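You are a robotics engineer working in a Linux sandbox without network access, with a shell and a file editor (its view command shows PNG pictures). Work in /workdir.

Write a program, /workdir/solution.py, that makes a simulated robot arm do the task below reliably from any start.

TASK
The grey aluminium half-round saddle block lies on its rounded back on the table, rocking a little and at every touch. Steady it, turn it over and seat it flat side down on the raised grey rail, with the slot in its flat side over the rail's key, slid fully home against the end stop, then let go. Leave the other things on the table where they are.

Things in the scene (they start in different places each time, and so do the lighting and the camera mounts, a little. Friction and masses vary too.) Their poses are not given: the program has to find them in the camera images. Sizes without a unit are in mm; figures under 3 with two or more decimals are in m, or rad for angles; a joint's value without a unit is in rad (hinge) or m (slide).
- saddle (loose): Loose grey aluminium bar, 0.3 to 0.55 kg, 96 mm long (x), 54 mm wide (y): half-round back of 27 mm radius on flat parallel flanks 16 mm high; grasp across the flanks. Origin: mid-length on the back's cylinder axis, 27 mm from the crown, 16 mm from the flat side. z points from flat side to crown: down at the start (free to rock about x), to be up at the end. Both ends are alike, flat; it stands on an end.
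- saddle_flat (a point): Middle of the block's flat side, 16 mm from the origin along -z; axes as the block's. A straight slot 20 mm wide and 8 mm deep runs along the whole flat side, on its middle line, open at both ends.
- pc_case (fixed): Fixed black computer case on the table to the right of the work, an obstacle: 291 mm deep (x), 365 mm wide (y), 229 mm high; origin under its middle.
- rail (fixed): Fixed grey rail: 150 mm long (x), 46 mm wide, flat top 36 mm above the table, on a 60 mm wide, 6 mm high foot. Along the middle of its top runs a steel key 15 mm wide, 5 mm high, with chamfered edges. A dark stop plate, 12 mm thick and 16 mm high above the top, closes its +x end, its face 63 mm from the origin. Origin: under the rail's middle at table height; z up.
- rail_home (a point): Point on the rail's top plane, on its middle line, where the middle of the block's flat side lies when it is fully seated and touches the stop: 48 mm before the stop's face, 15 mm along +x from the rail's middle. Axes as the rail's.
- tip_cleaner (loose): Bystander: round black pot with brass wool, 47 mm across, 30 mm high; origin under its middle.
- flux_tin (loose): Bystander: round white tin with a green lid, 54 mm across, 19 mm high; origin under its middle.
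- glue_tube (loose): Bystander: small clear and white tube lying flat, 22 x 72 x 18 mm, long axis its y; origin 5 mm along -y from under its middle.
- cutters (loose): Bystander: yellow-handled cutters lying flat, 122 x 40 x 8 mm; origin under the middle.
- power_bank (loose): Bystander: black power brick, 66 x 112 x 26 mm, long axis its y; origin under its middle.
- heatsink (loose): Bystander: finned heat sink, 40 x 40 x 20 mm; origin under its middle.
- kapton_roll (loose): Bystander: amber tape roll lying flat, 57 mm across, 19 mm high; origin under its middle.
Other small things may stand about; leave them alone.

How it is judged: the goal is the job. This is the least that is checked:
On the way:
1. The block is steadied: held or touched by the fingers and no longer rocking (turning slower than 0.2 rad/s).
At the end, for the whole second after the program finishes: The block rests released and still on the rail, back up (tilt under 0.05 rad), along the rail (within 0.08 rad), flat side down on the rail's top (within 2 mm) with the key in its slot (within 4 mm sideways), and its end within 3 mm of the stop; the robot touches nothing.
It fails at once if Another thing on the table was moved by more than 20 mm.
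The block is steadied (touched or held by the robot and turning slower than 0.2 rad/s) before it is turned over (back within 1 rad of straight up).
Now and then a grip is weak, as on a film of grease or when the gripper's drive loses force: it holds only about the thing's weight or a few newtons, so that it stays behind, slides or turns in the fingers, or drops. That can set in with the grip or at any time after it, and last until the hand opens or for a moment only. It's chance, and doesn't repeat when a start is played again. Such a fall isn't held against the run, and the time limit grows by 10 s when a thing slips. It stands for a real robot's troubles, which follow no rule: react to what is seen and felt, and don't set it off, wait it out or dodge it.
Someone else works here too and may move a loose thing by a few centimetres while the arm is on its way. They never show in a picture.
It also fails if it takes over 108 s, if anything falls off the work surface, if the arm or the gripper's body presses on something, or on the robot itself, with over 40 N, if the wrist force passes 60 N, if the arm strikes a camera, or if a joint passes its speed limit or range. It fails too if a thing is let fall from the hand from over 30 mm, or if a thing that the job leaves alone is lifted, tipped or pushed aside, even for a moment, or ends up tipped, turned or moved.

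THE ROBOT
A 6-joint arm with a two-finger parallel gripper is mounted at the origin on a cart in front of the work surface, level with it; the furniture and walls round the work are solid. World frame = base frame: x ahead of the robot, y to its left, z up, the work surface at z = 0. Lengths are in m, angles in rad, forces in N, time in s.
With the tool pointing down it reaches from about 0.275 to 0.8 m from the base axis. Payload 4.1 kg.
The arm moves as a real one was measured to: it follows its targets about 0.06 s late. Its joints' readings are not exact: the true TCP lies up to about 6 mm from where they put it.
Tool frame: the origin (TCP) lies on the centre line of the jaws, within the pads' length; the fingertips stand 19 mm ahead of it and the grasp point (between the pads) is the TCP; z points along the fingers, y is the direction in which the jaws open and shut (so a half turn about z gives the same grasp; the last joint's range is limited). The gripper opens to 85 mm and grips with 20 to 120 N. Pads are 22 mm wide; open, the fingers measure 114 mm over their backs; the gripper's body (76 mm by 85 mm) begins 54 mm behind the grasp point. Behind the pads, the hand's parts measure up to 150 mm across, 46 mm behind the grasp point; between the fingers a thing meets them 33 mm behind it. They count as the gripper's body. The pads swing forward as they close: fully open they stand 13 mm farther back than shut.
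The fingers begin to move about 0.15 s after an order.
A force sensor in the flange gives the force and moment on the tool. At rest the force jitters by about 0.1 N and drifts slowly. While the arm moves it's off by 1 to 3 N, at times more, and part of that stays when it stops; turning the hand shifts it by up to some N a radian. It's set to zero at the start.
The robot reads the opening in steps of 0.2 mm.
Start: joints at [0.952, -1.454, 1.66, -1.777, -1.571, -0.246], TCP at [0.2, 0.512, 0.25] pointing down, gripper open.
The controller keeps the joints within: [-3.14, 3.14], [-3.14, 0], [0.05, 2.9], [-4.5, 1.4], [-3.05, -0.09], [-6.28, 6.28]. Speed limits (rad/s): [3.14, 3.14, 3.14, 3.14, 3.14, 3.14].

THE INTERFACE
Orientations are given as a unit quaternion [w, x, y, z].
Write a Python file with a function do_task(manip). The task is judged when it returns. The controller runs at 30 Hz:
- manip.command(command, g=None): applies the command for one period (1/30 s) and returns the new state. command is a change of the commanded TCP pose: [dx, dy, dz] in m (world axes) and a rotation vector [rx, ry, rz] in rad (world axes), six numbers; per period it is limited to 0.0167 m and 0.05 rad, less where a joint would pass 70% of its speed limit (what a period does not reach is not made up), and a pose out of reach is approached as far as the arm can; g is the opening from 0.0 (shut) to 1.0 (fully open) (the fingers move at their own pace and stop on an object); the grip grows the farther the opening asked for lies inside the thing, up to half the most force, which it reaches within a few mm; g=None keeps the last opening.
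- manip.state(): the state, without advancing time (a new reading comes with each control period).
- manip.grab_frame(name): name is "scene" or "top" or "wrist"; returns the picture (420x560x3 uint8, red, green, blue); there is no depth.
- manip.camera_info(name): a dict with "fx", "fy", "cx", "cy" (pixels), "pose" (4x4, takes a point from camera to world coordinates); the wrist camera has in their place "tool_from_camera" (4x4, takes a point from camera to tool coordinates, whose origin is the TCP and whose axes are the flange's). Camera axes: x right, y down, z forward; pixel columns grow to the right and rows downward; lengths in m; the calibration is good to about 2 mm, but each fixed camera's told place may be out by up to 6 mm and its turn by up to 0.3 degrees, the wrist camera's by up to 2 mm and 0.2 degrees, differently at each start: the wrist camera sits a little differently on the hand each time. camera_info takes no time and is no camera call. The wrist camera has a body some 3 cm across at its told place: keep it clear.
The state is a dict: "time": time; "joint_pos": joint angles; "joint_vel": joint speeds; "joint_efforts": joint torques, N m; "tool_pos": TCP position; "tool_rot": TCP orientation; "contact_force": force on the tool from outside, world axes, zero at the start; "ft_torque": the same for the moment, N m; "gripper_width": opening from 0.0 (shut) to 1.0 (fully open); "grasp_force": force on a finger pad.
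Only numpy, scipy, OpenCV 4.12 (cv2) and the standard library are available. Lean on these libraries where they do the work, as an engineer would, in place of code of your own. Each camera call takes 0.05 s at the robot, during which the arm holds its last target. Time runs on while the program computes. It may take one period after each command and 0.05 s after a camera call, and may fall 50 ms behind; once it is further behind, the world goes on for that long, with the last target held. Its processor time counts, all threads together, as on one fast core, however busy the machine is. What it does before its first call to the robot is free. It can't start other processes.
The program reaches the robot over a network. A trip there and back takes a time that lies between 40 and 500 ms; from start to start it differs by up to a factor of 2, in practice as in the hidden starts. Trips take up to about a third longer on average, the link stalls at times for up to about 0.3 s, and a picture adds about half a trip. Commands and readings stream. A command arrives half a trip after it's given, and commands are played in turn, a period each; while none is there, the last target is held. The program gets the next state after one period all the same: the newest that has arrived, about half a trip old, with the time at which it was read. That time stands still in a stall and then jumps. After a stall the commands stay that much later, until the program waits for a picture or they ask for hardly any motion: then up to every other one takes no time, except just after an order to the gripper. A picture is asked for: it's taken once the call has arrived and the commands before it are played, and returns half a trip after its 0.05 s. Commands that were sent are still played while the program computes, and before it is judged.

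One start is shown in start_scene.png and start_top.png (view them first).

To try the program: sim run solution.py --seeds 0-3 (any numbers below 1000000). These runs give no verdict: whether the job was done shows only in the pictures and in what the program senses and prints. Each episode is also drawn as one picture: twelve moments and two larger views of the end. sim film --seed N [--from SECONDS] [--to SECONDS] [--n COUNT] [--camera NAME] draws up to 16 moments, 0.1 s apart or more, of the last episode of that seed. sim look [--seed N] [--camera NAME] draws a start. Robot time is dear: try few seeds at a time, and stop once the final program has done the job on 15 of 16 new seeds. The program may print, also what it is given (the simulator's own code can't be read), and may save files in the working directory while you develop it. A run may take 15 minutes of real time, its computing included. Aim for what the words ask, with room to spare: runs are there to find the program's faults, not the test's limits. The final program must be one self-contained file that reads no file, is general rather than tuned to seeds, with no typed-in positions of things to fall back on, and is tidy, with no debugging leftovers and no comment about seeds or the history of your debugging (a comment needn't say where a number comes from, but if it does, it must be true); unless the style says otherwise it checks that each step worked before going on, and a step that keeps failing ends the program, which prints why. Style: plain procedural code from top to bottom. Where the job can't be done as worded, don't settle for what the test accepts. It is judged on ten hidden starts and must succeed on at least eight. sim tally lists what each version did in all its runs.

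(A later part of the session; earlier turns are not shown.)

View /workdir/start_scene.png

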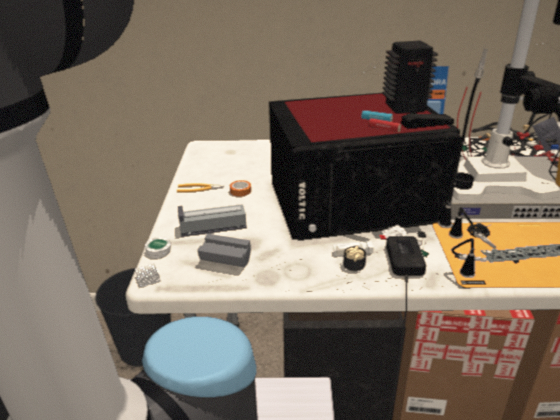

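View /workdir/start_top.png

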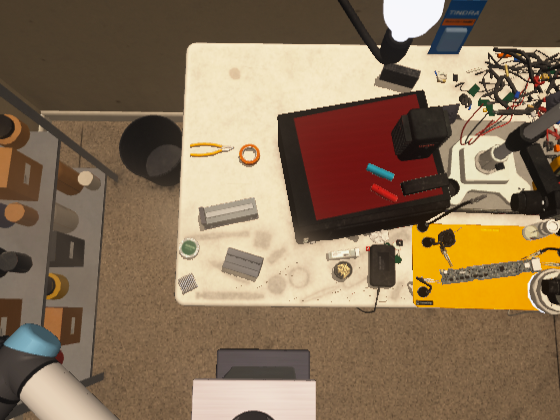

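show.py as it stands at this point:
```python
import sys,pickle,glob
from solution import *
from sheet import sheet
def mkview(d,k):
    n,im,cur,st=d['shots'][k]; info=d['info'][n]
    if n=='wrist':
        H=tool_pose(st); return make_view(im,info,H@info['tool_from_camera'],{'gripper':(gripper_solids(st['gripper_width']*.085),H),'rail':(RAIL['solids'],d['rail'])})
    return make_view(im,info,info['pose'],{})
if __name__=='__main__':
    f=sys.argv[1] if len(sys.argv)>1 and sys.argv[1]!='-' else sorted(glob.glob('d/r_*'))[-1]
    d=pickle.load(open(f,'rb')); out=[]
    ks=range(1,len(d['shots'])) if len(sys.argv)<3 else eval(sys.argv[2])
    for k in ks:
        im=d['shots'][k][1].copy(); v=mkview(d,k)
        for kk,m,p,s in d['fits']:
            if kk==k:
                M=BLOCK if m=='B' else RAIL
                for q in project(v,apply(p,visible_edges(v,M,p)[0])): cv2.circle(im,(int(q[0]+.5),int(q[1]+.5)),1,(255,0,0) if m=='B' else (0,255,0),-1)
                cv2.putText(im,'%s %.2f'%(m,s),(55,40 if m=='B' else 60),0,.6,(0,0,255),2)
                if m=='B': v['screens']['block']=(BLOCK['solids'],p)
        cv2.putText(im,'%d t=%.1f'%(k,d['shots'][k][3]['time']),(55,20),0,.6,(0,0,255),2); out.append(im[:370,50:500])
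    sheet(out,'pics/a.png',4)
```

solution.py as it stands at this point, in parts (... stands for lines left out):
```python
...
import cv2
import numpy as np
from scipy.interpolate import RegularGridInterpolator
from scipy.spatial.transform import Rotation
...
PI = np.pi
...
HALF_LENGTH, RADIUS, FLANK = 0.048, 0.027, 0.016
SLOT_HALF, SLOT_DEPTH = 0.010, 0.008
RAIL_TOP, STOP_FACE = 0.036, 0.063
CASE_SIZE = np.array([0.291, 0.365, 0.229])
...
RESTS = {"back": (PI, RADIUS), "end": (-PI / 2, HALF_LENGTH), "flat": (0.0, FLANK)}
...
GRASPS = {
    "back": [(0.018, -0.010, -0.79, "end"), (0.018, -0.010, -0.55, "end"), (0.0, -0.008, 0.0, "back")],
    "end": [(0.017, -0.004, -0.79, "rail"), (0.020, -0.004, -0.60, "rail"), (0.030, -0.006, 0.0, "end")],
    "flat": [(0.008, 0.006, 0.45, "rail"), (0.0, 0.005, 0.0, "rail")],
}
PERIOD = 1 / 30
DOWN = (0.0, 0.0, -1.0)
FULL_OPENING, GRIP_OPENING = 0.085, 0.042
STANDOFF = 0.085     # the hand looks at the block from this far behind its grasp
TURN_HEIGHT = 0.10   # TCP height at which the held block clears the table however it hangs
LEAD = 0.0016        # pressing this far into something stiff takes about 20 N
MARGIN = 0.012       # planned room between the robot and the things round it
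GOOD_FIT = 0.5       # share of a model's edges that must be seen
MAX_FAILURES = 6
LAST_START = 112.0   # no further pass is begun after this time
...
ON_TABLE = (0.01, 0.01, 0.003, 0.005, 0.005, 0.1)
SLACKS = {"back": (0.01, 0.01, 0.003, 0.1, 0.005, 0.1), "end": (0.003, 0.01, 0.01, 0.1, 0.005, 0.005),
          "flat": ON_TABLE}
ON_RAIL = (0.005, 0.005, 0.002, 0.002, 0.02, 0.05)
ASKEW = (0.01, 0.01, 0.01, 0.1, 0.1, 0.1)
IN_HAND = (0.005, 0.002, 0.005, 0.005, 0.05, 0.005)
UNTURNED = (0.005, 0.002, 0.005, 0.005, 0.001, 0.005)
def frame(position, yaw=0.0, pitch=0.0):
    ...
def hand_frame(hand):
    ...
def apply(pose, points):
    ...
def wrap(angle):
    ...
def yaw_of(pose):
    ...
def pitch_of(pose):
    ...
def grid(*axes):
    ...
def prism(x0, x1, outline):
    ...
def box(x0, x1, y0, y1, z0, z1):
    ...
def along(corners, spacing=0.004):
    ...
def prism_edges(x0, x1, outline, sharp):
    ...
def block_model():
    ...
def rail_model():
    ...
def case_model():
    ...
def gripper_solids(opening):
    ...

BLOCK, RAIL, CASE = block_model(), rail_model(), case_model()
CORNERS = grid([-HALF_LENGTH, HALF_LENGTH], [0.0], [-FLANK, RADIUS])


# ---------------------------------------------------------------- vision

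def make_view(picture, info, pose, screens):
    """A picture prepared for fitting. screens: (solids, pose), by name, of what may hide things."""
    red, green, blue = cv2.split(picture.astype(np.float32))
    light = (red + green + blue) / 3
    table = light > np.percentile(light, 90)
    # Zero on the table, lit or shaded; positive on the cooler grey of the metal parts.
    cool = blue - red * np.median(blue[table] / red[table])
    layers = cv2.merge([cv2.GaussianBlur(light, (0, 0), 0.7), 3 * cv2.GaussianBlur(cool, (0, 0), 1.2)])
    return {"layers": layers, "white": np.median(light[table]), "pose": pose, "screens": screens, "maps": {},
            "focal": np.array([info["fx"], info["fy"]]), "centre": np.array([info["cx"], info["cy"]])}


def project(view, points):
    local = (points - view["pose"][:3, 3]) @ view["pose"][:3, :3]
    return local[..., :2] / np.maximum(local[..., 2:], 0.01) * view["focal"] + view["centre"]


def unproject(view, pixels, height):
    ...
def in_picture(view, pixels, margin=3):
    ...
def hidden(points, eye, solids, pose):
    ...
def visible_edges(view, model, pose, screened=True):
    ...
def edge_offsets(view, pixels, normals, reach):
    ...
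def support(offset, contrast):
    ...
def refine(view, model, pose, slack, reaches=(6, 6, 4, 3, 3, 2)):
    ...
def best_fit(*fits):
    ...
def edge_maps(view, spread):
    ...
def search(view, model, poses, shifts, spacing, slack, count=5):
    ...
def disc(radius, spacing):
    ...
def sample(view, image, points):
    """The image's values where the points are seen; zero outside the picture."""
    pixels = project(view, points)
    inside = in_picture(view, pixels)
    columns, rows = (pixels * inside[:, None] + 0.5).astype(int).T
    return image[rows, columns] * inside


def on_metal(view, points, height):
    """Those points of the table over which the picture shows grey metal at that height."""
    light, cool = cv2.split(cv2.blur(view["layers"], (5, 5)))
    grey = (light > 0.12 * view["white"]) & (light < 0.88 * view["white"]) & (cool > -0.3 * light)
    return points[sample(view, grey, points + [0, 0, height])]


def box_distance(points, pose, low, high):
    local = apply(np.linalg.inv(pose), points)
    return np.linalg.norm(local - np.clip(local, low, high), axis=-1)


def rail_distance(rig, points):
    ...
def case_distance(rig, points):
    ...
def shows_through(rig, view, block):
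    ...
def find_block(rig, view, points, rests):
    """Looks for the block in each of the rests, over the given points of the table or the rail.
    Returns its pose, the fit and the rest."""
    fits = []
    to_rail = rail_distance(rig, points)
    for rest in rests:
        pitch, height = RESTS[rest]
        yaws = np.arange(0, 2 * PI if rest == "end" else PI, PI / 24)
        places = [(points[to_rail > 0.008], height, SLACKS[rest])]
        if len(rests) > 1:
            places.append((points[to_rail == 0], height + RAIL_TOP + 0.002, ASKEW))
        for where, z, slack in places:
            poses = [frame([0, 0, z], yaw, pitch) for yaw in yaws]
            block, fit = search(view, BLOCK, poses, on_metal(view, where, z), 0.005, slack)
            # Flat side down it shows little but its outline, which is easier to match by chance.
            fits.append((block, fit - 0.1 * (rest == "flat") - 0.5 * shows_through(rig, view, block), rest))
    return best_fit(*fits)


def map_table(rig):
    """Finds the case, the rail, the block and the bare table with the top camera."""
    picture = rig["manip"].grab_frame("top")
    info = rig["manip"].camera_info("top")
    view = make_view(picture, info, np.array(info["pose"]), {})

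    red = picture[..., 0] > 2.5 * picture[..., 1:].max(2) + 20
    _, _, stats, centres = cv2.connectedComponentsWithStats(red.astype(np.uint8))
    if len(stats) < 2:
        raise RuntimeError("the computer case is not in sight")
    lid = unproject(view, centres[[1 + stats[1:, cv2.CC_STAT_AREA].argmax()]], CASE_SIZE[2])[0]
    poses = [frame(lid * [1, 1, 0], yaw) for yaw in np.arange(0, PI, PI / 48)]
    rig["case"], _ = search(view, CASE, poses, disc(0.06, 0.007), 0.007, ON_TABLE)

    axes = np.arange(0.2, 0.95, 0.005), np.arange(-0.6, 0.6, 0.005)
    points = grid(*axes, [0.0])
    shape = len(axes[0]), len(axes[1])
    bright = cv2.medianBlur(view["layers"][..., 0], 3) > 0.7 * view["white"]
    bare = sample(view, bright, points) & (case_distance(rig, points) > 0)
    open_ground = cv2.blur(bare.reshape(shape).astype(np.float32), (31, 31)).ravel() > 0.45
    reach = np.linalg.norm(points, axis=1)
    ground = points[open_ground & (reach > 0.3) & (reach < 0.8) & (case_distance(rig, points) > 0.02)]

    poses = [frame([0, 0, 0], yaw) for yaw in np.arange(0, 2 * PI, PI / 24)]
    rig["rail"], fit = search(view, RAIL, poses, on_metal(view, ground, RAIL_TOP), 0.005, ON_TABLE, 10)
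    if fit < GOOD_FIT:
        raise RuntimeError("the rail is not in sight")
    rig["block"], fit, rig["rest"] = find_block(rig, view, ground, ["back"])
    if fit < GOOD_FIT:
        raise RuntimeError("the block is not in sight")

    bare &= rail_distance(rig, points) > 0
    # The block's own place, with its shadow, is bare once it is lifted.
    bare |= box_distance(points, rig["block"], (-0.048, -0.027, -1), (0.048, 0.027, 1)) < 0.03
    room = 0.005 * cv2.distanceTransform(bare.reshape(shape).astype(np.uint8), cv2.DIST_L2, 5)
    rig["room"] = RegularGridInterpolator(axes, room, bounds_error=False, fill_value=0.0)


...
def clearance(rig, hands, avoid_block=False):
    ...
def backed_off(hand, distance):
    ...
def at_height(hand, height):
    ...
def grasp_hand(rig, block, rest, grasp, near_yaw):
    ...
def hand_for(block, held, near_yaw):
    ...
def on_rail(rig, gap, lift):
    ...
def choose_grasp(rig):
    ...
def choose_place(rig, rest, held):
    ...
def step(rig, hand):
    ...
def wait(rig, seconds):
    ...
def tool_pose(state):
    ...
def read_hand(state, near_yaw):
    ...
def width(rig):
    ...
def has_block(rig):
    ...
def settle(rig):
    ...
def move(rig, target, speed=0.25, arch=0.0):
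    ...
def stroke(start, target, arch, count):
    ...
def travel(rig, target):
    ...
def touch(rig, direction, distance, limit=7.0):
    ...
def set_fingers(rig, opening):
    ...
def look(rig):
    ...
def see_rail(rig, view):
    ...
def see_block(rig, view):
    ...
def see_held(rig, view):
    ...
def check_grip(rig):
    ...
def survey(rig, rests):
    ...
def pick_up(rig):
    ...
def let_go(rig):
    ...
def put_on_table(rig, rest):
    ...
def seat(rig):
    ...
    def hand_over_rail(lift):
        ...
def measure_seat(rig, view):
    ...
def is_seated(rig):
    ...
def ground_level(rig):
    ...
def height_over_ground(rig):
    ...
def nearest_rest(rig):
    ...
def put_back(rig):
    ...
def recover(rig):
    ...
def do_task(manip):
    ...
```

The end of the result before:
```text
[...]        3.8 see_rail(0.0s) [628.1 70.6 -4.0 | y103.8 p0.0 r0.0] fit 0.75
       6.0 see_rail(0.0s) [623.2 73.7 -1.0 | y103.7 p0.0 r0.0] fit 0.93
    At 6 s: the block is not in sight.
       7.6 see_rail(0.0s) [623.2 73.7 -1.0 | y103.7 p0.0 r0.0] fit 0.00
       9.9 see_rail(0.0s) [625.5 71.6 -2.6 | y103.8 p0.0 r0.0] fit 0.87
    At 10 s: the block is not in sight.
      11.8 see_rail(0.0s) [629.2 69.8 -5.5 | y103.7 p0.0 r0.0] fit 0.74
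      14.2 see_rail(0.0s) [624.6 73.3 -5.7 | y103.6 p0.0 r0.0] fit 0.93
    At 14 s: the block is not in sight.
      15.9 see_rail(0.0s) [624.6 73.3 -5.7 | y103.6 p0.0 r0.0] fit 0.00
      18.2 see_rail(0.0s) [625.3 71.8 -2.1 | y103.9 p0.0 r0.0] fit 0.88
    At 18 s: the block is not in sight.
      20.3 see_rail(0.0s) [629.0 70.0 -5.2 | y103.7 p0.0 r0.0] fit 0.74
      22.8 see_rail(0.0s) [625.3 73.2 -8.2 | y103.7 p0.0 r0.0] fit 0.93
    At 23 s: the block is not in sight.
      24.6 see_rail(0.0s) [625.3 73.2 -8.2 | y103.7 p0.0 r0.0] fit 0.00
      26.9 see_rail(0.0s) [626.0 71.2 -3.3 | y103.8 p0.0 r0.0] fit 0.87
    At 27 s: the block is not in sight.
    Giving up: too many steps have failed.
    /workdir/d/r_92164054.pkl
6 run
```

```bash
cd /workdir; cat > t7.py <<'E'
from show import *
out=[]
for f in sorted(glob.glob('d/r_*'))[-8:]:
    d=pickle.load(open(f,'rb')); v=mkview(d,0); im=d['shots'][0][1]
    out.append(cv2.resize(im[170:320,165:425],None,fx=2,fy=2))
    out.append(cv2.resize(cv2.applyColorMap((v['layers'][...,0]/v['white']*255).clip(0,255).astype(np.uint8),cv2.COLORMAP_JET)[170:320,165:425,::-1],None,fx=2,fy=2))
    out.append(cv2.resize(cv2.applyColorMap((v['layers'][...,1]/(v['layers'][...,0]+5)*200+128).clip(0,255).astype(np.uint8),cv2.COLORMAP_JET)[170:320,165:425,::-1],None,fx=2,fy=2))
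sheet(out,'pics/a.png',3)
E
python3 t7.py
```

View /workdir/pics/a.png

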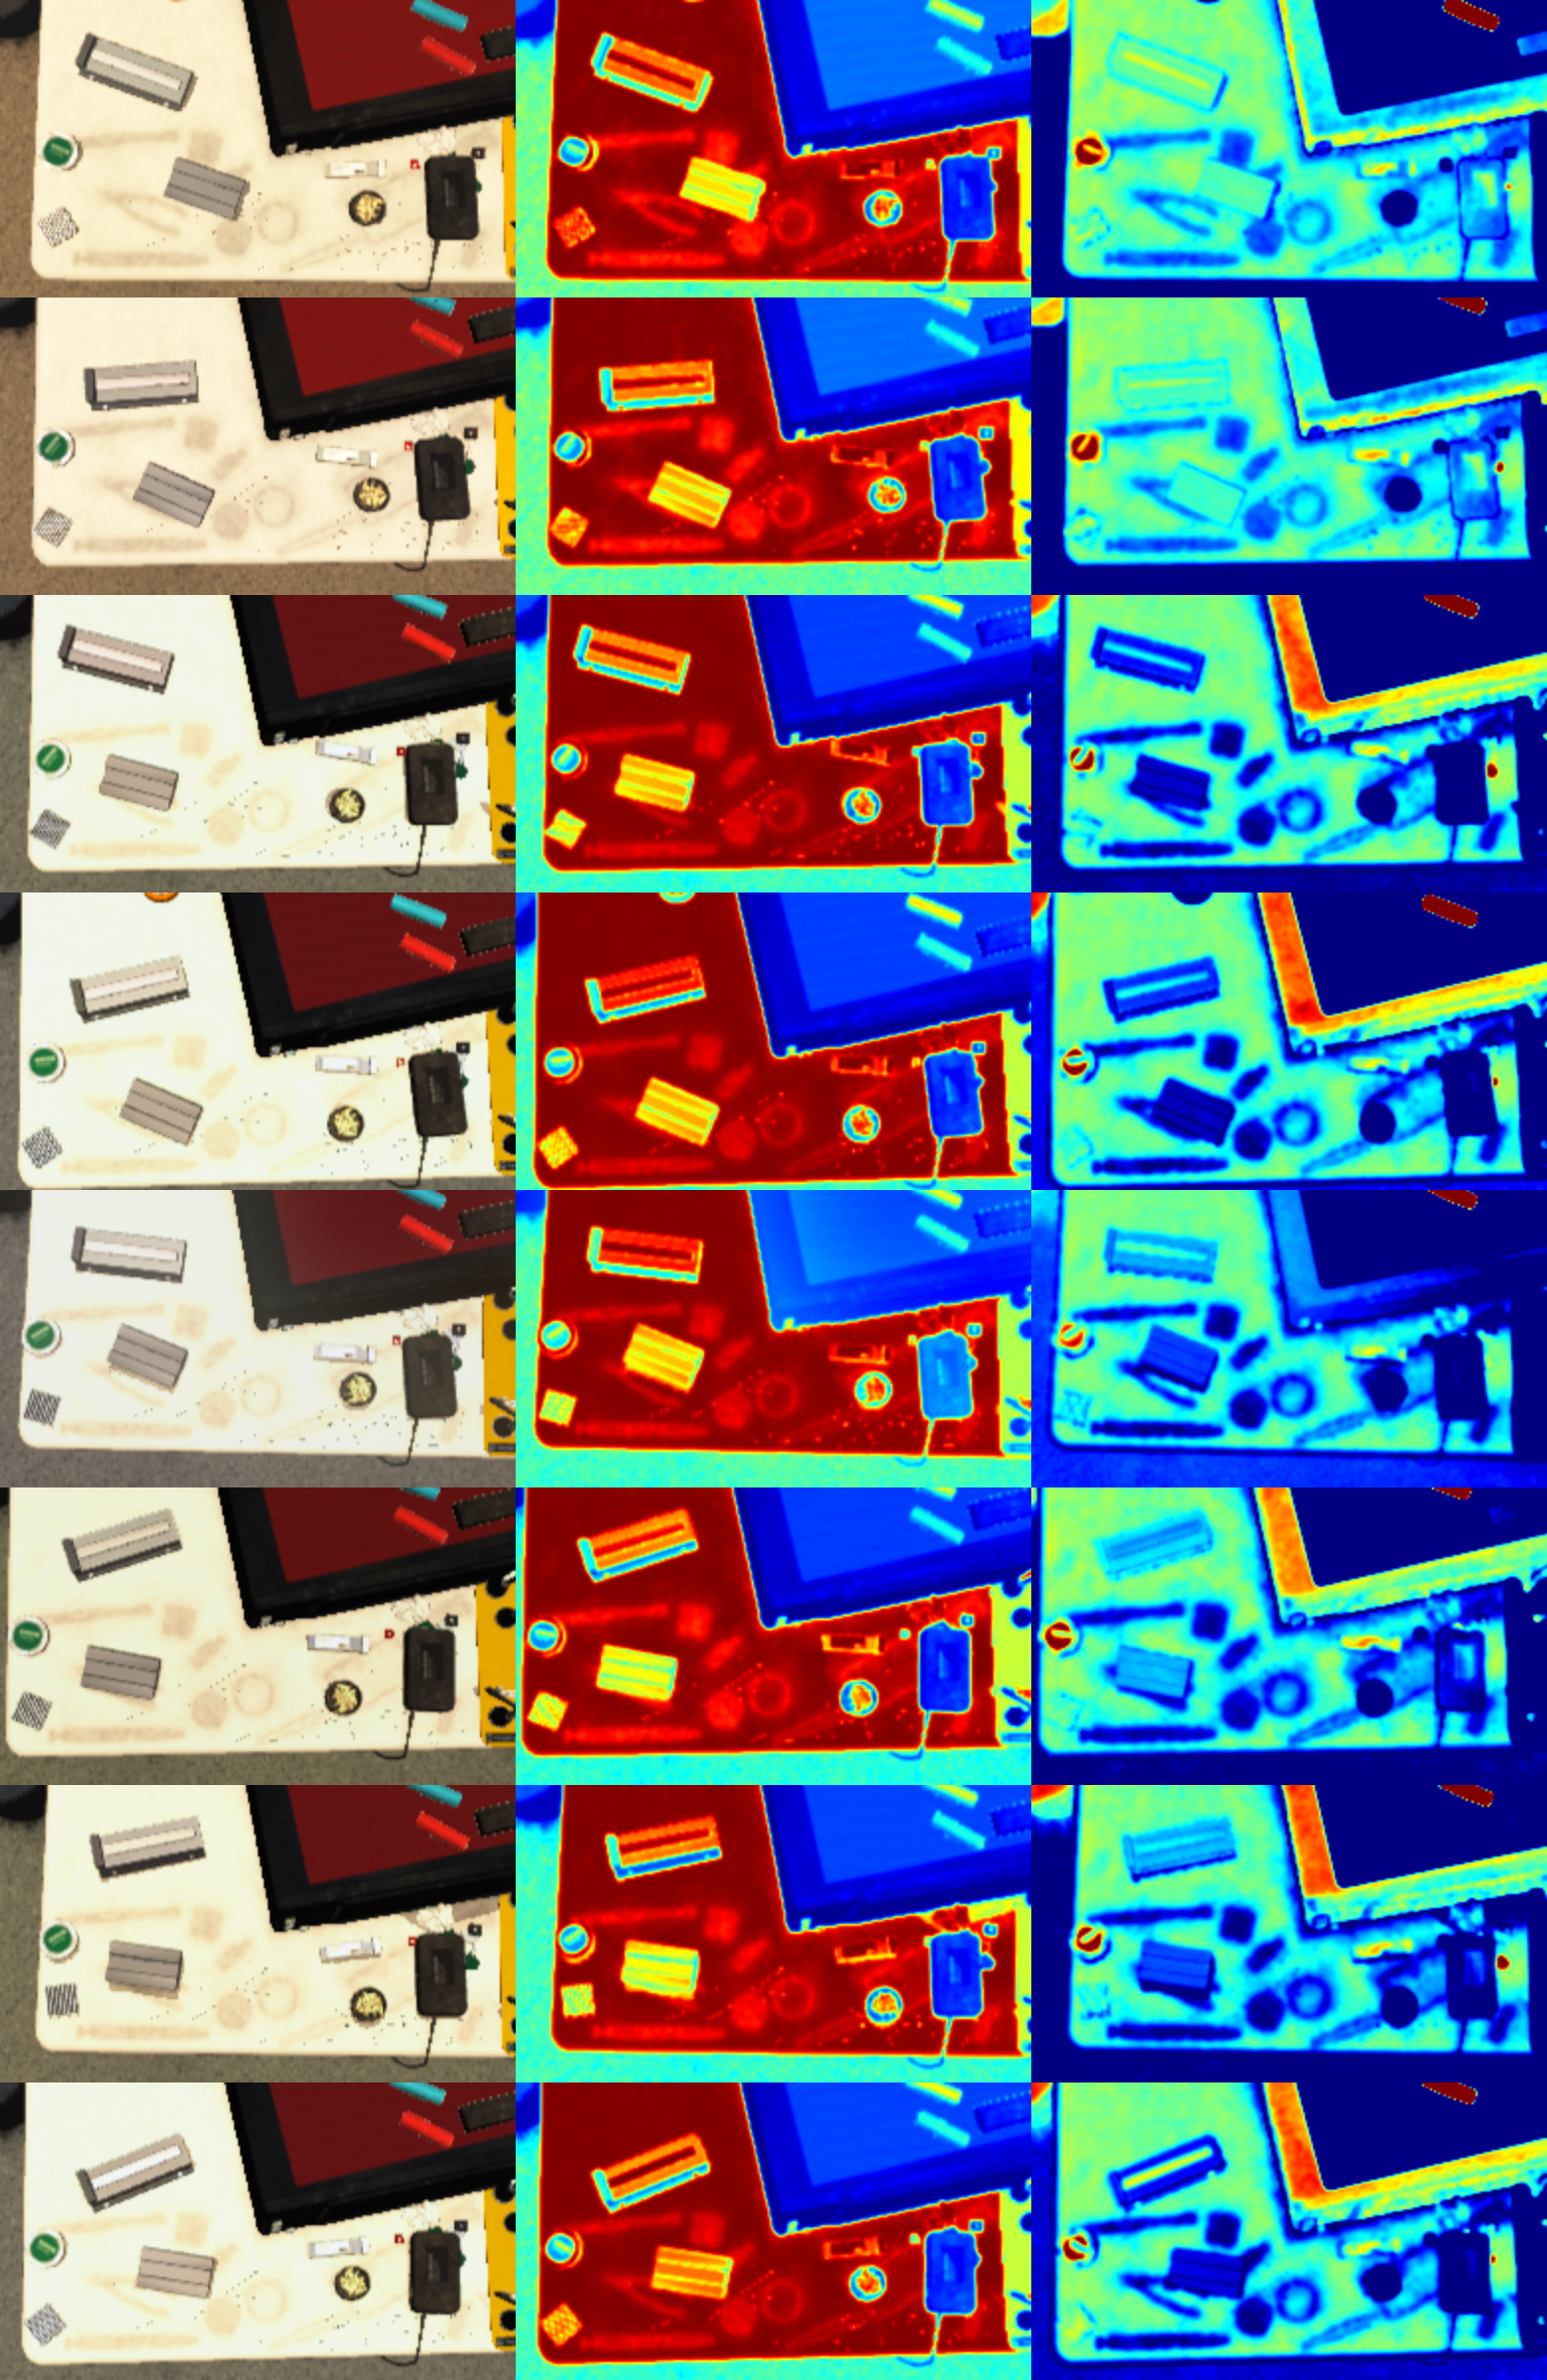

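```bash
cd /workdir; python3 - <<'E'
s=open('solution.py').read()
def rep(a,b,new):
    global s
    i=s.index(a); j=s.index(b,i) if b else len(s)
    s=s[:i]+new+s[j:]
def sub(a,b):
    global s
    assert s.count(a)==1,(a,s.count(a)); s=s.replace(a,b)
rep("def make_view","def project",'''def make_view(picture, info, pose, screens, darkest=0.12):
    """A picture prepared for fitting. screens: (solids, pose), by name, of what may hide things.
    darkest: the least brightness of grey metal, as a share of the table's."""
    red, green, blue = cv2.split(picture.astype(np.float32))
    light = (red + green + blue) / 3
    table = light >= np.percentile(light, 90)
    white = np.median(light[table])
    # Hue tells metal from a shadow on the table that is just as dark.
    hue = blue - red * np.median(blue[table] / red[table])
    layers = cv2.merge([cv2.GaussianBlur(light, (0, 0), 0.7), 3 * cv2.GaussianBlur(hue, (0, 0), 1.2)])
    share = cv2.medianBlur(light, 3) / white
    saturation = cv2.cvtColor(cv2.blur(picture, (3, 3)), cv2.COLOR_RGB2HSV)[..., 1] / 255
    return {"layers": layers, "bright": share > 0.78, "metal": (share > darkest) & (share < 0.85) & (saturation < 0.33),
            "pose": pose, "screens": screens, "maps": {},
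            "focal": np.array([info["fx"], info["fy"]]), "centre": np.array([info["cx"], info["cy"]])}


''')
rep("def on_metal","def box_distance",'''def on_metal(view, points, height):
    """Those points of the table over which the picture shows a patch of grey metal at that height."""
    patch = points[:, None] + disc(0.016, 0.008) + [0, 0, height]
    return points[sample(view, view["metal"], patch).mean(1) > 0.8]


''')
sub('''    columns, rows = (pixels * inside[:, None] + 0.5).astype(int).T
    return image[rows, columns] * inside''','''    pixels = (pixels * inside[..., None] + 0.5).astype(int)
    return image[pixels[..., 1], pixels[..., 0]] * inside''')
sub('''            # Flat side down''','''            body = apply(block, grid(np.linspace(-0.04, 0.04, 9), np.linspace(-0.02, 0.02, 5), [0.0]))
            fit *= sample(view, view["metal"], body).mean()
            # Flat side down''')
sub('np.array(info["pose"]), {})','np.array(info["pose"]), {}, darkest=0.35)')
sub('''    bright = cv2.medianBlur(view["layers"][..., 0], 3) > 0.7 * view["white"]
    bare = sample(view, bright, points)''','''    bare = sample(view, view["bright"], points)''')
sub('''    rig["rail"], fit = search(view, RAIL, poses, on_metal(view, ground, RAIL_TOP), 0.005, ON_TABLE, 10)''','''    shaded = ~sample(view, view["bright"], ground[:, None] + disc(0.03, 0.01) + [0, 0, RAIL_TOP])
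    rig["rail"], fit = search(view, RAIL, poses, ground[shaded.mean(1) > 0.1], 0.005, ON_TABLE, 10)''')
open('solution.py','w').write(s)
E
for s in $(seq 20 49); do sim look --seed $s --camera top >/dev/null; mv pics/look_$s.png d/; done
cat > t8.py <<'E'
from show import *
import solution as S, types,time
os_=S.search; L=[]
def s2(view,model,poses,shifts,*a):
    r=os_(view,model,poses,shifts,*a); L.append((len(shifts),r[1]))
    if model is RAIL: L.append((0,os_(view,model,[r[0]@frame([0,0,0],PI)],disc(.02,.005),.005,ON_TABLE)[1]))
    return r
S.search=s2
items=[]
for f in sorted(glob.glob('d/r_*')):
    d=pickle.load(open(f,'rb')); items.append((d['shots'][0][1],d['info']['top']))
for f in sorted(glob.glob('d/look_*')): items.append((cv2.imread(f)[:,:,::-1].copy(),d['info']['top']))
out=[]
for im,info in items:
    m=types.SimpleNamespace(grab_frame=lambda n:im,camera_info=lambda n:info); rig=dict(manip=m); L.clear(); t=time.process_time()
    try: map_table(rig)
    except RuntimeError as e: print(e)
    v=make_view(im,info,info['pose'],{},.35)
    print([(a,round(float(b),2)) for a,b in L],np.round(rig['block'][:2,3],3),round(np.degrees(yaw_of(rig['block']))),np.round(rig['rail'][:2,3],3),round(np.degrees(yaw_of(rig['rail']))),round(np.degrees(yaw_of(rig['case'])),1),round(time.process_time()-t,1))
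    im=im.copy()
    for mm,pp in ((CASE,rig['case']),(RAIL,rig['rail']),(BLOCK,rig['block'])):
        for q in project(v,apply(pp,visible_edges(v,mm,pp)[0])): im[int(q[1]+.5),int(q[0]+.5)]=(0,200,0)
    out.append(im[130:320,160:410])
sheet(out,'pics/a.png',7)
E
python3 t8.py
```

View /workdir/pics/a.png

```text
[(233, 0.76), (3796, 0.93), (0, 0.9), (160, 0.89)] [ 0.435 -0.007] 75 [0.598 0.055] 84 10.7 10.6
[(233, 0.75), (3551, 0.95), (0, 0.91), (164, 0.76)] [0.429 0.028] 72 [0.601 0.114] 110 10.9 9.1
[(233, 0.76), (3823, 0.9), (0, 0.87), (155, 0.85)] [ 0.462 -0.015] 71 [0.623 0.081] 70 10.7 10.8
[(233, 0.75), (3676, 0.93), (0, 0.88), (162, 0.87)] [0.428 0.015] 67 [0.585 0.057] 94 10.9 10.8
[(233, 0.74), (3656, 0.95), (0, 0.91), (175, 0.89)] [0.453 0.061] 73 [0.629 0.092] 74 10.8 8.3
[(233, 0.73), (3525, 0.95), (0, 0.92), (172, 0.83)] [0.431 0.022] 65 [0.599 0.061] 102 10.7 9.1
[(233, 0.65), (3463, 0.89), (0, 0.84), (187, 0.75)] [0.461 0.039] 67 [0.607 0.066] 85 11.1 6.3
[(233, 0.75), (3825, 0.94), (0, 0.9), (197, 0.87)] [0.445 0.06 ] 77 [0.624 0.059] 108 11.0 10.0
[(233, 0.76), (3786, 0.94), (0, 0.9), (200, 0.87)] [0.46  0.069] 81 [0.631 0.068] 102 10.7 10.8
[(233, 0.76), (3817, 0.96), (0, 0.91), (198, 0.81)] [0.451 0.007] 80 [0.597 0.056] 111 10.8 11.9
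mv: cannot stat 'pics/look_20.png': No such file or directory
mv: cannot stat 'pics/look_21.png': No such file or directory
mv: cannot stat 'pics/look_22.png': No such file or directory
mv: cannot stat 'pics/look_23.png': No such file or directory
mv: cannot stat 'pics/look_24.png': No such file or directory
mv: cannot stat 'pics/look_25.png': No such file or directory
mv: cannot stat 'pics/look_26.png': No such file or directory
mv: cannot stat 'pics/look_27.png': No such file or directory
mv: cannot stat 'pics/look_28.png': No such file or directory
mv: cannot stat 'pics/look_29.png': No such file or directory
mv: cannot stat 'pics/look_30.png': No such file or directory
mv: cannot stat 'pics/look_31.png': No such file or directory
mv: cannot stat 'pics/look_32.png': No such file or directory
mv: cannot stat 'pics/look_33.png': No such file or directory
mv: cannot stat 'pics/look_34.png': No such file or directory
mv: cannot stat 'pics/look_35.png': No such file or directory
mv: cannot stat 'pics/look_36.png': No such file or directory
mv: cannot stat 'pics/look_37.png': No such file or directory
mv: cannot stat 'pics/look_38.png': No such file or directory
mv: cannot stat 'pics/look_39.png': No such file or directory
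mv: cannot stat 'pics/look_40.png': No such file or directory
mv: cannot stat 'pics/look_41.png': No such file or directory
mv: cannot stat 'pics/look_42.png': No such file or directory
mv: cannot stat 'pics/look_43.png': No such file or directory
mv: cannot stat 'pics/look_44.png': No such file or directory
mv: cannot stat 'pics/look_45.png': No such file or directory
mv: cannot stat 'pics/look_46.png': No such file or directory
mv: cannot stat 'pics/look_47.png': No such file or directory
mv: cannot stat 'pics/look_48.png': No such file or directory
mv: cannot stat 'pics/look_49.png': No such file or directory
```

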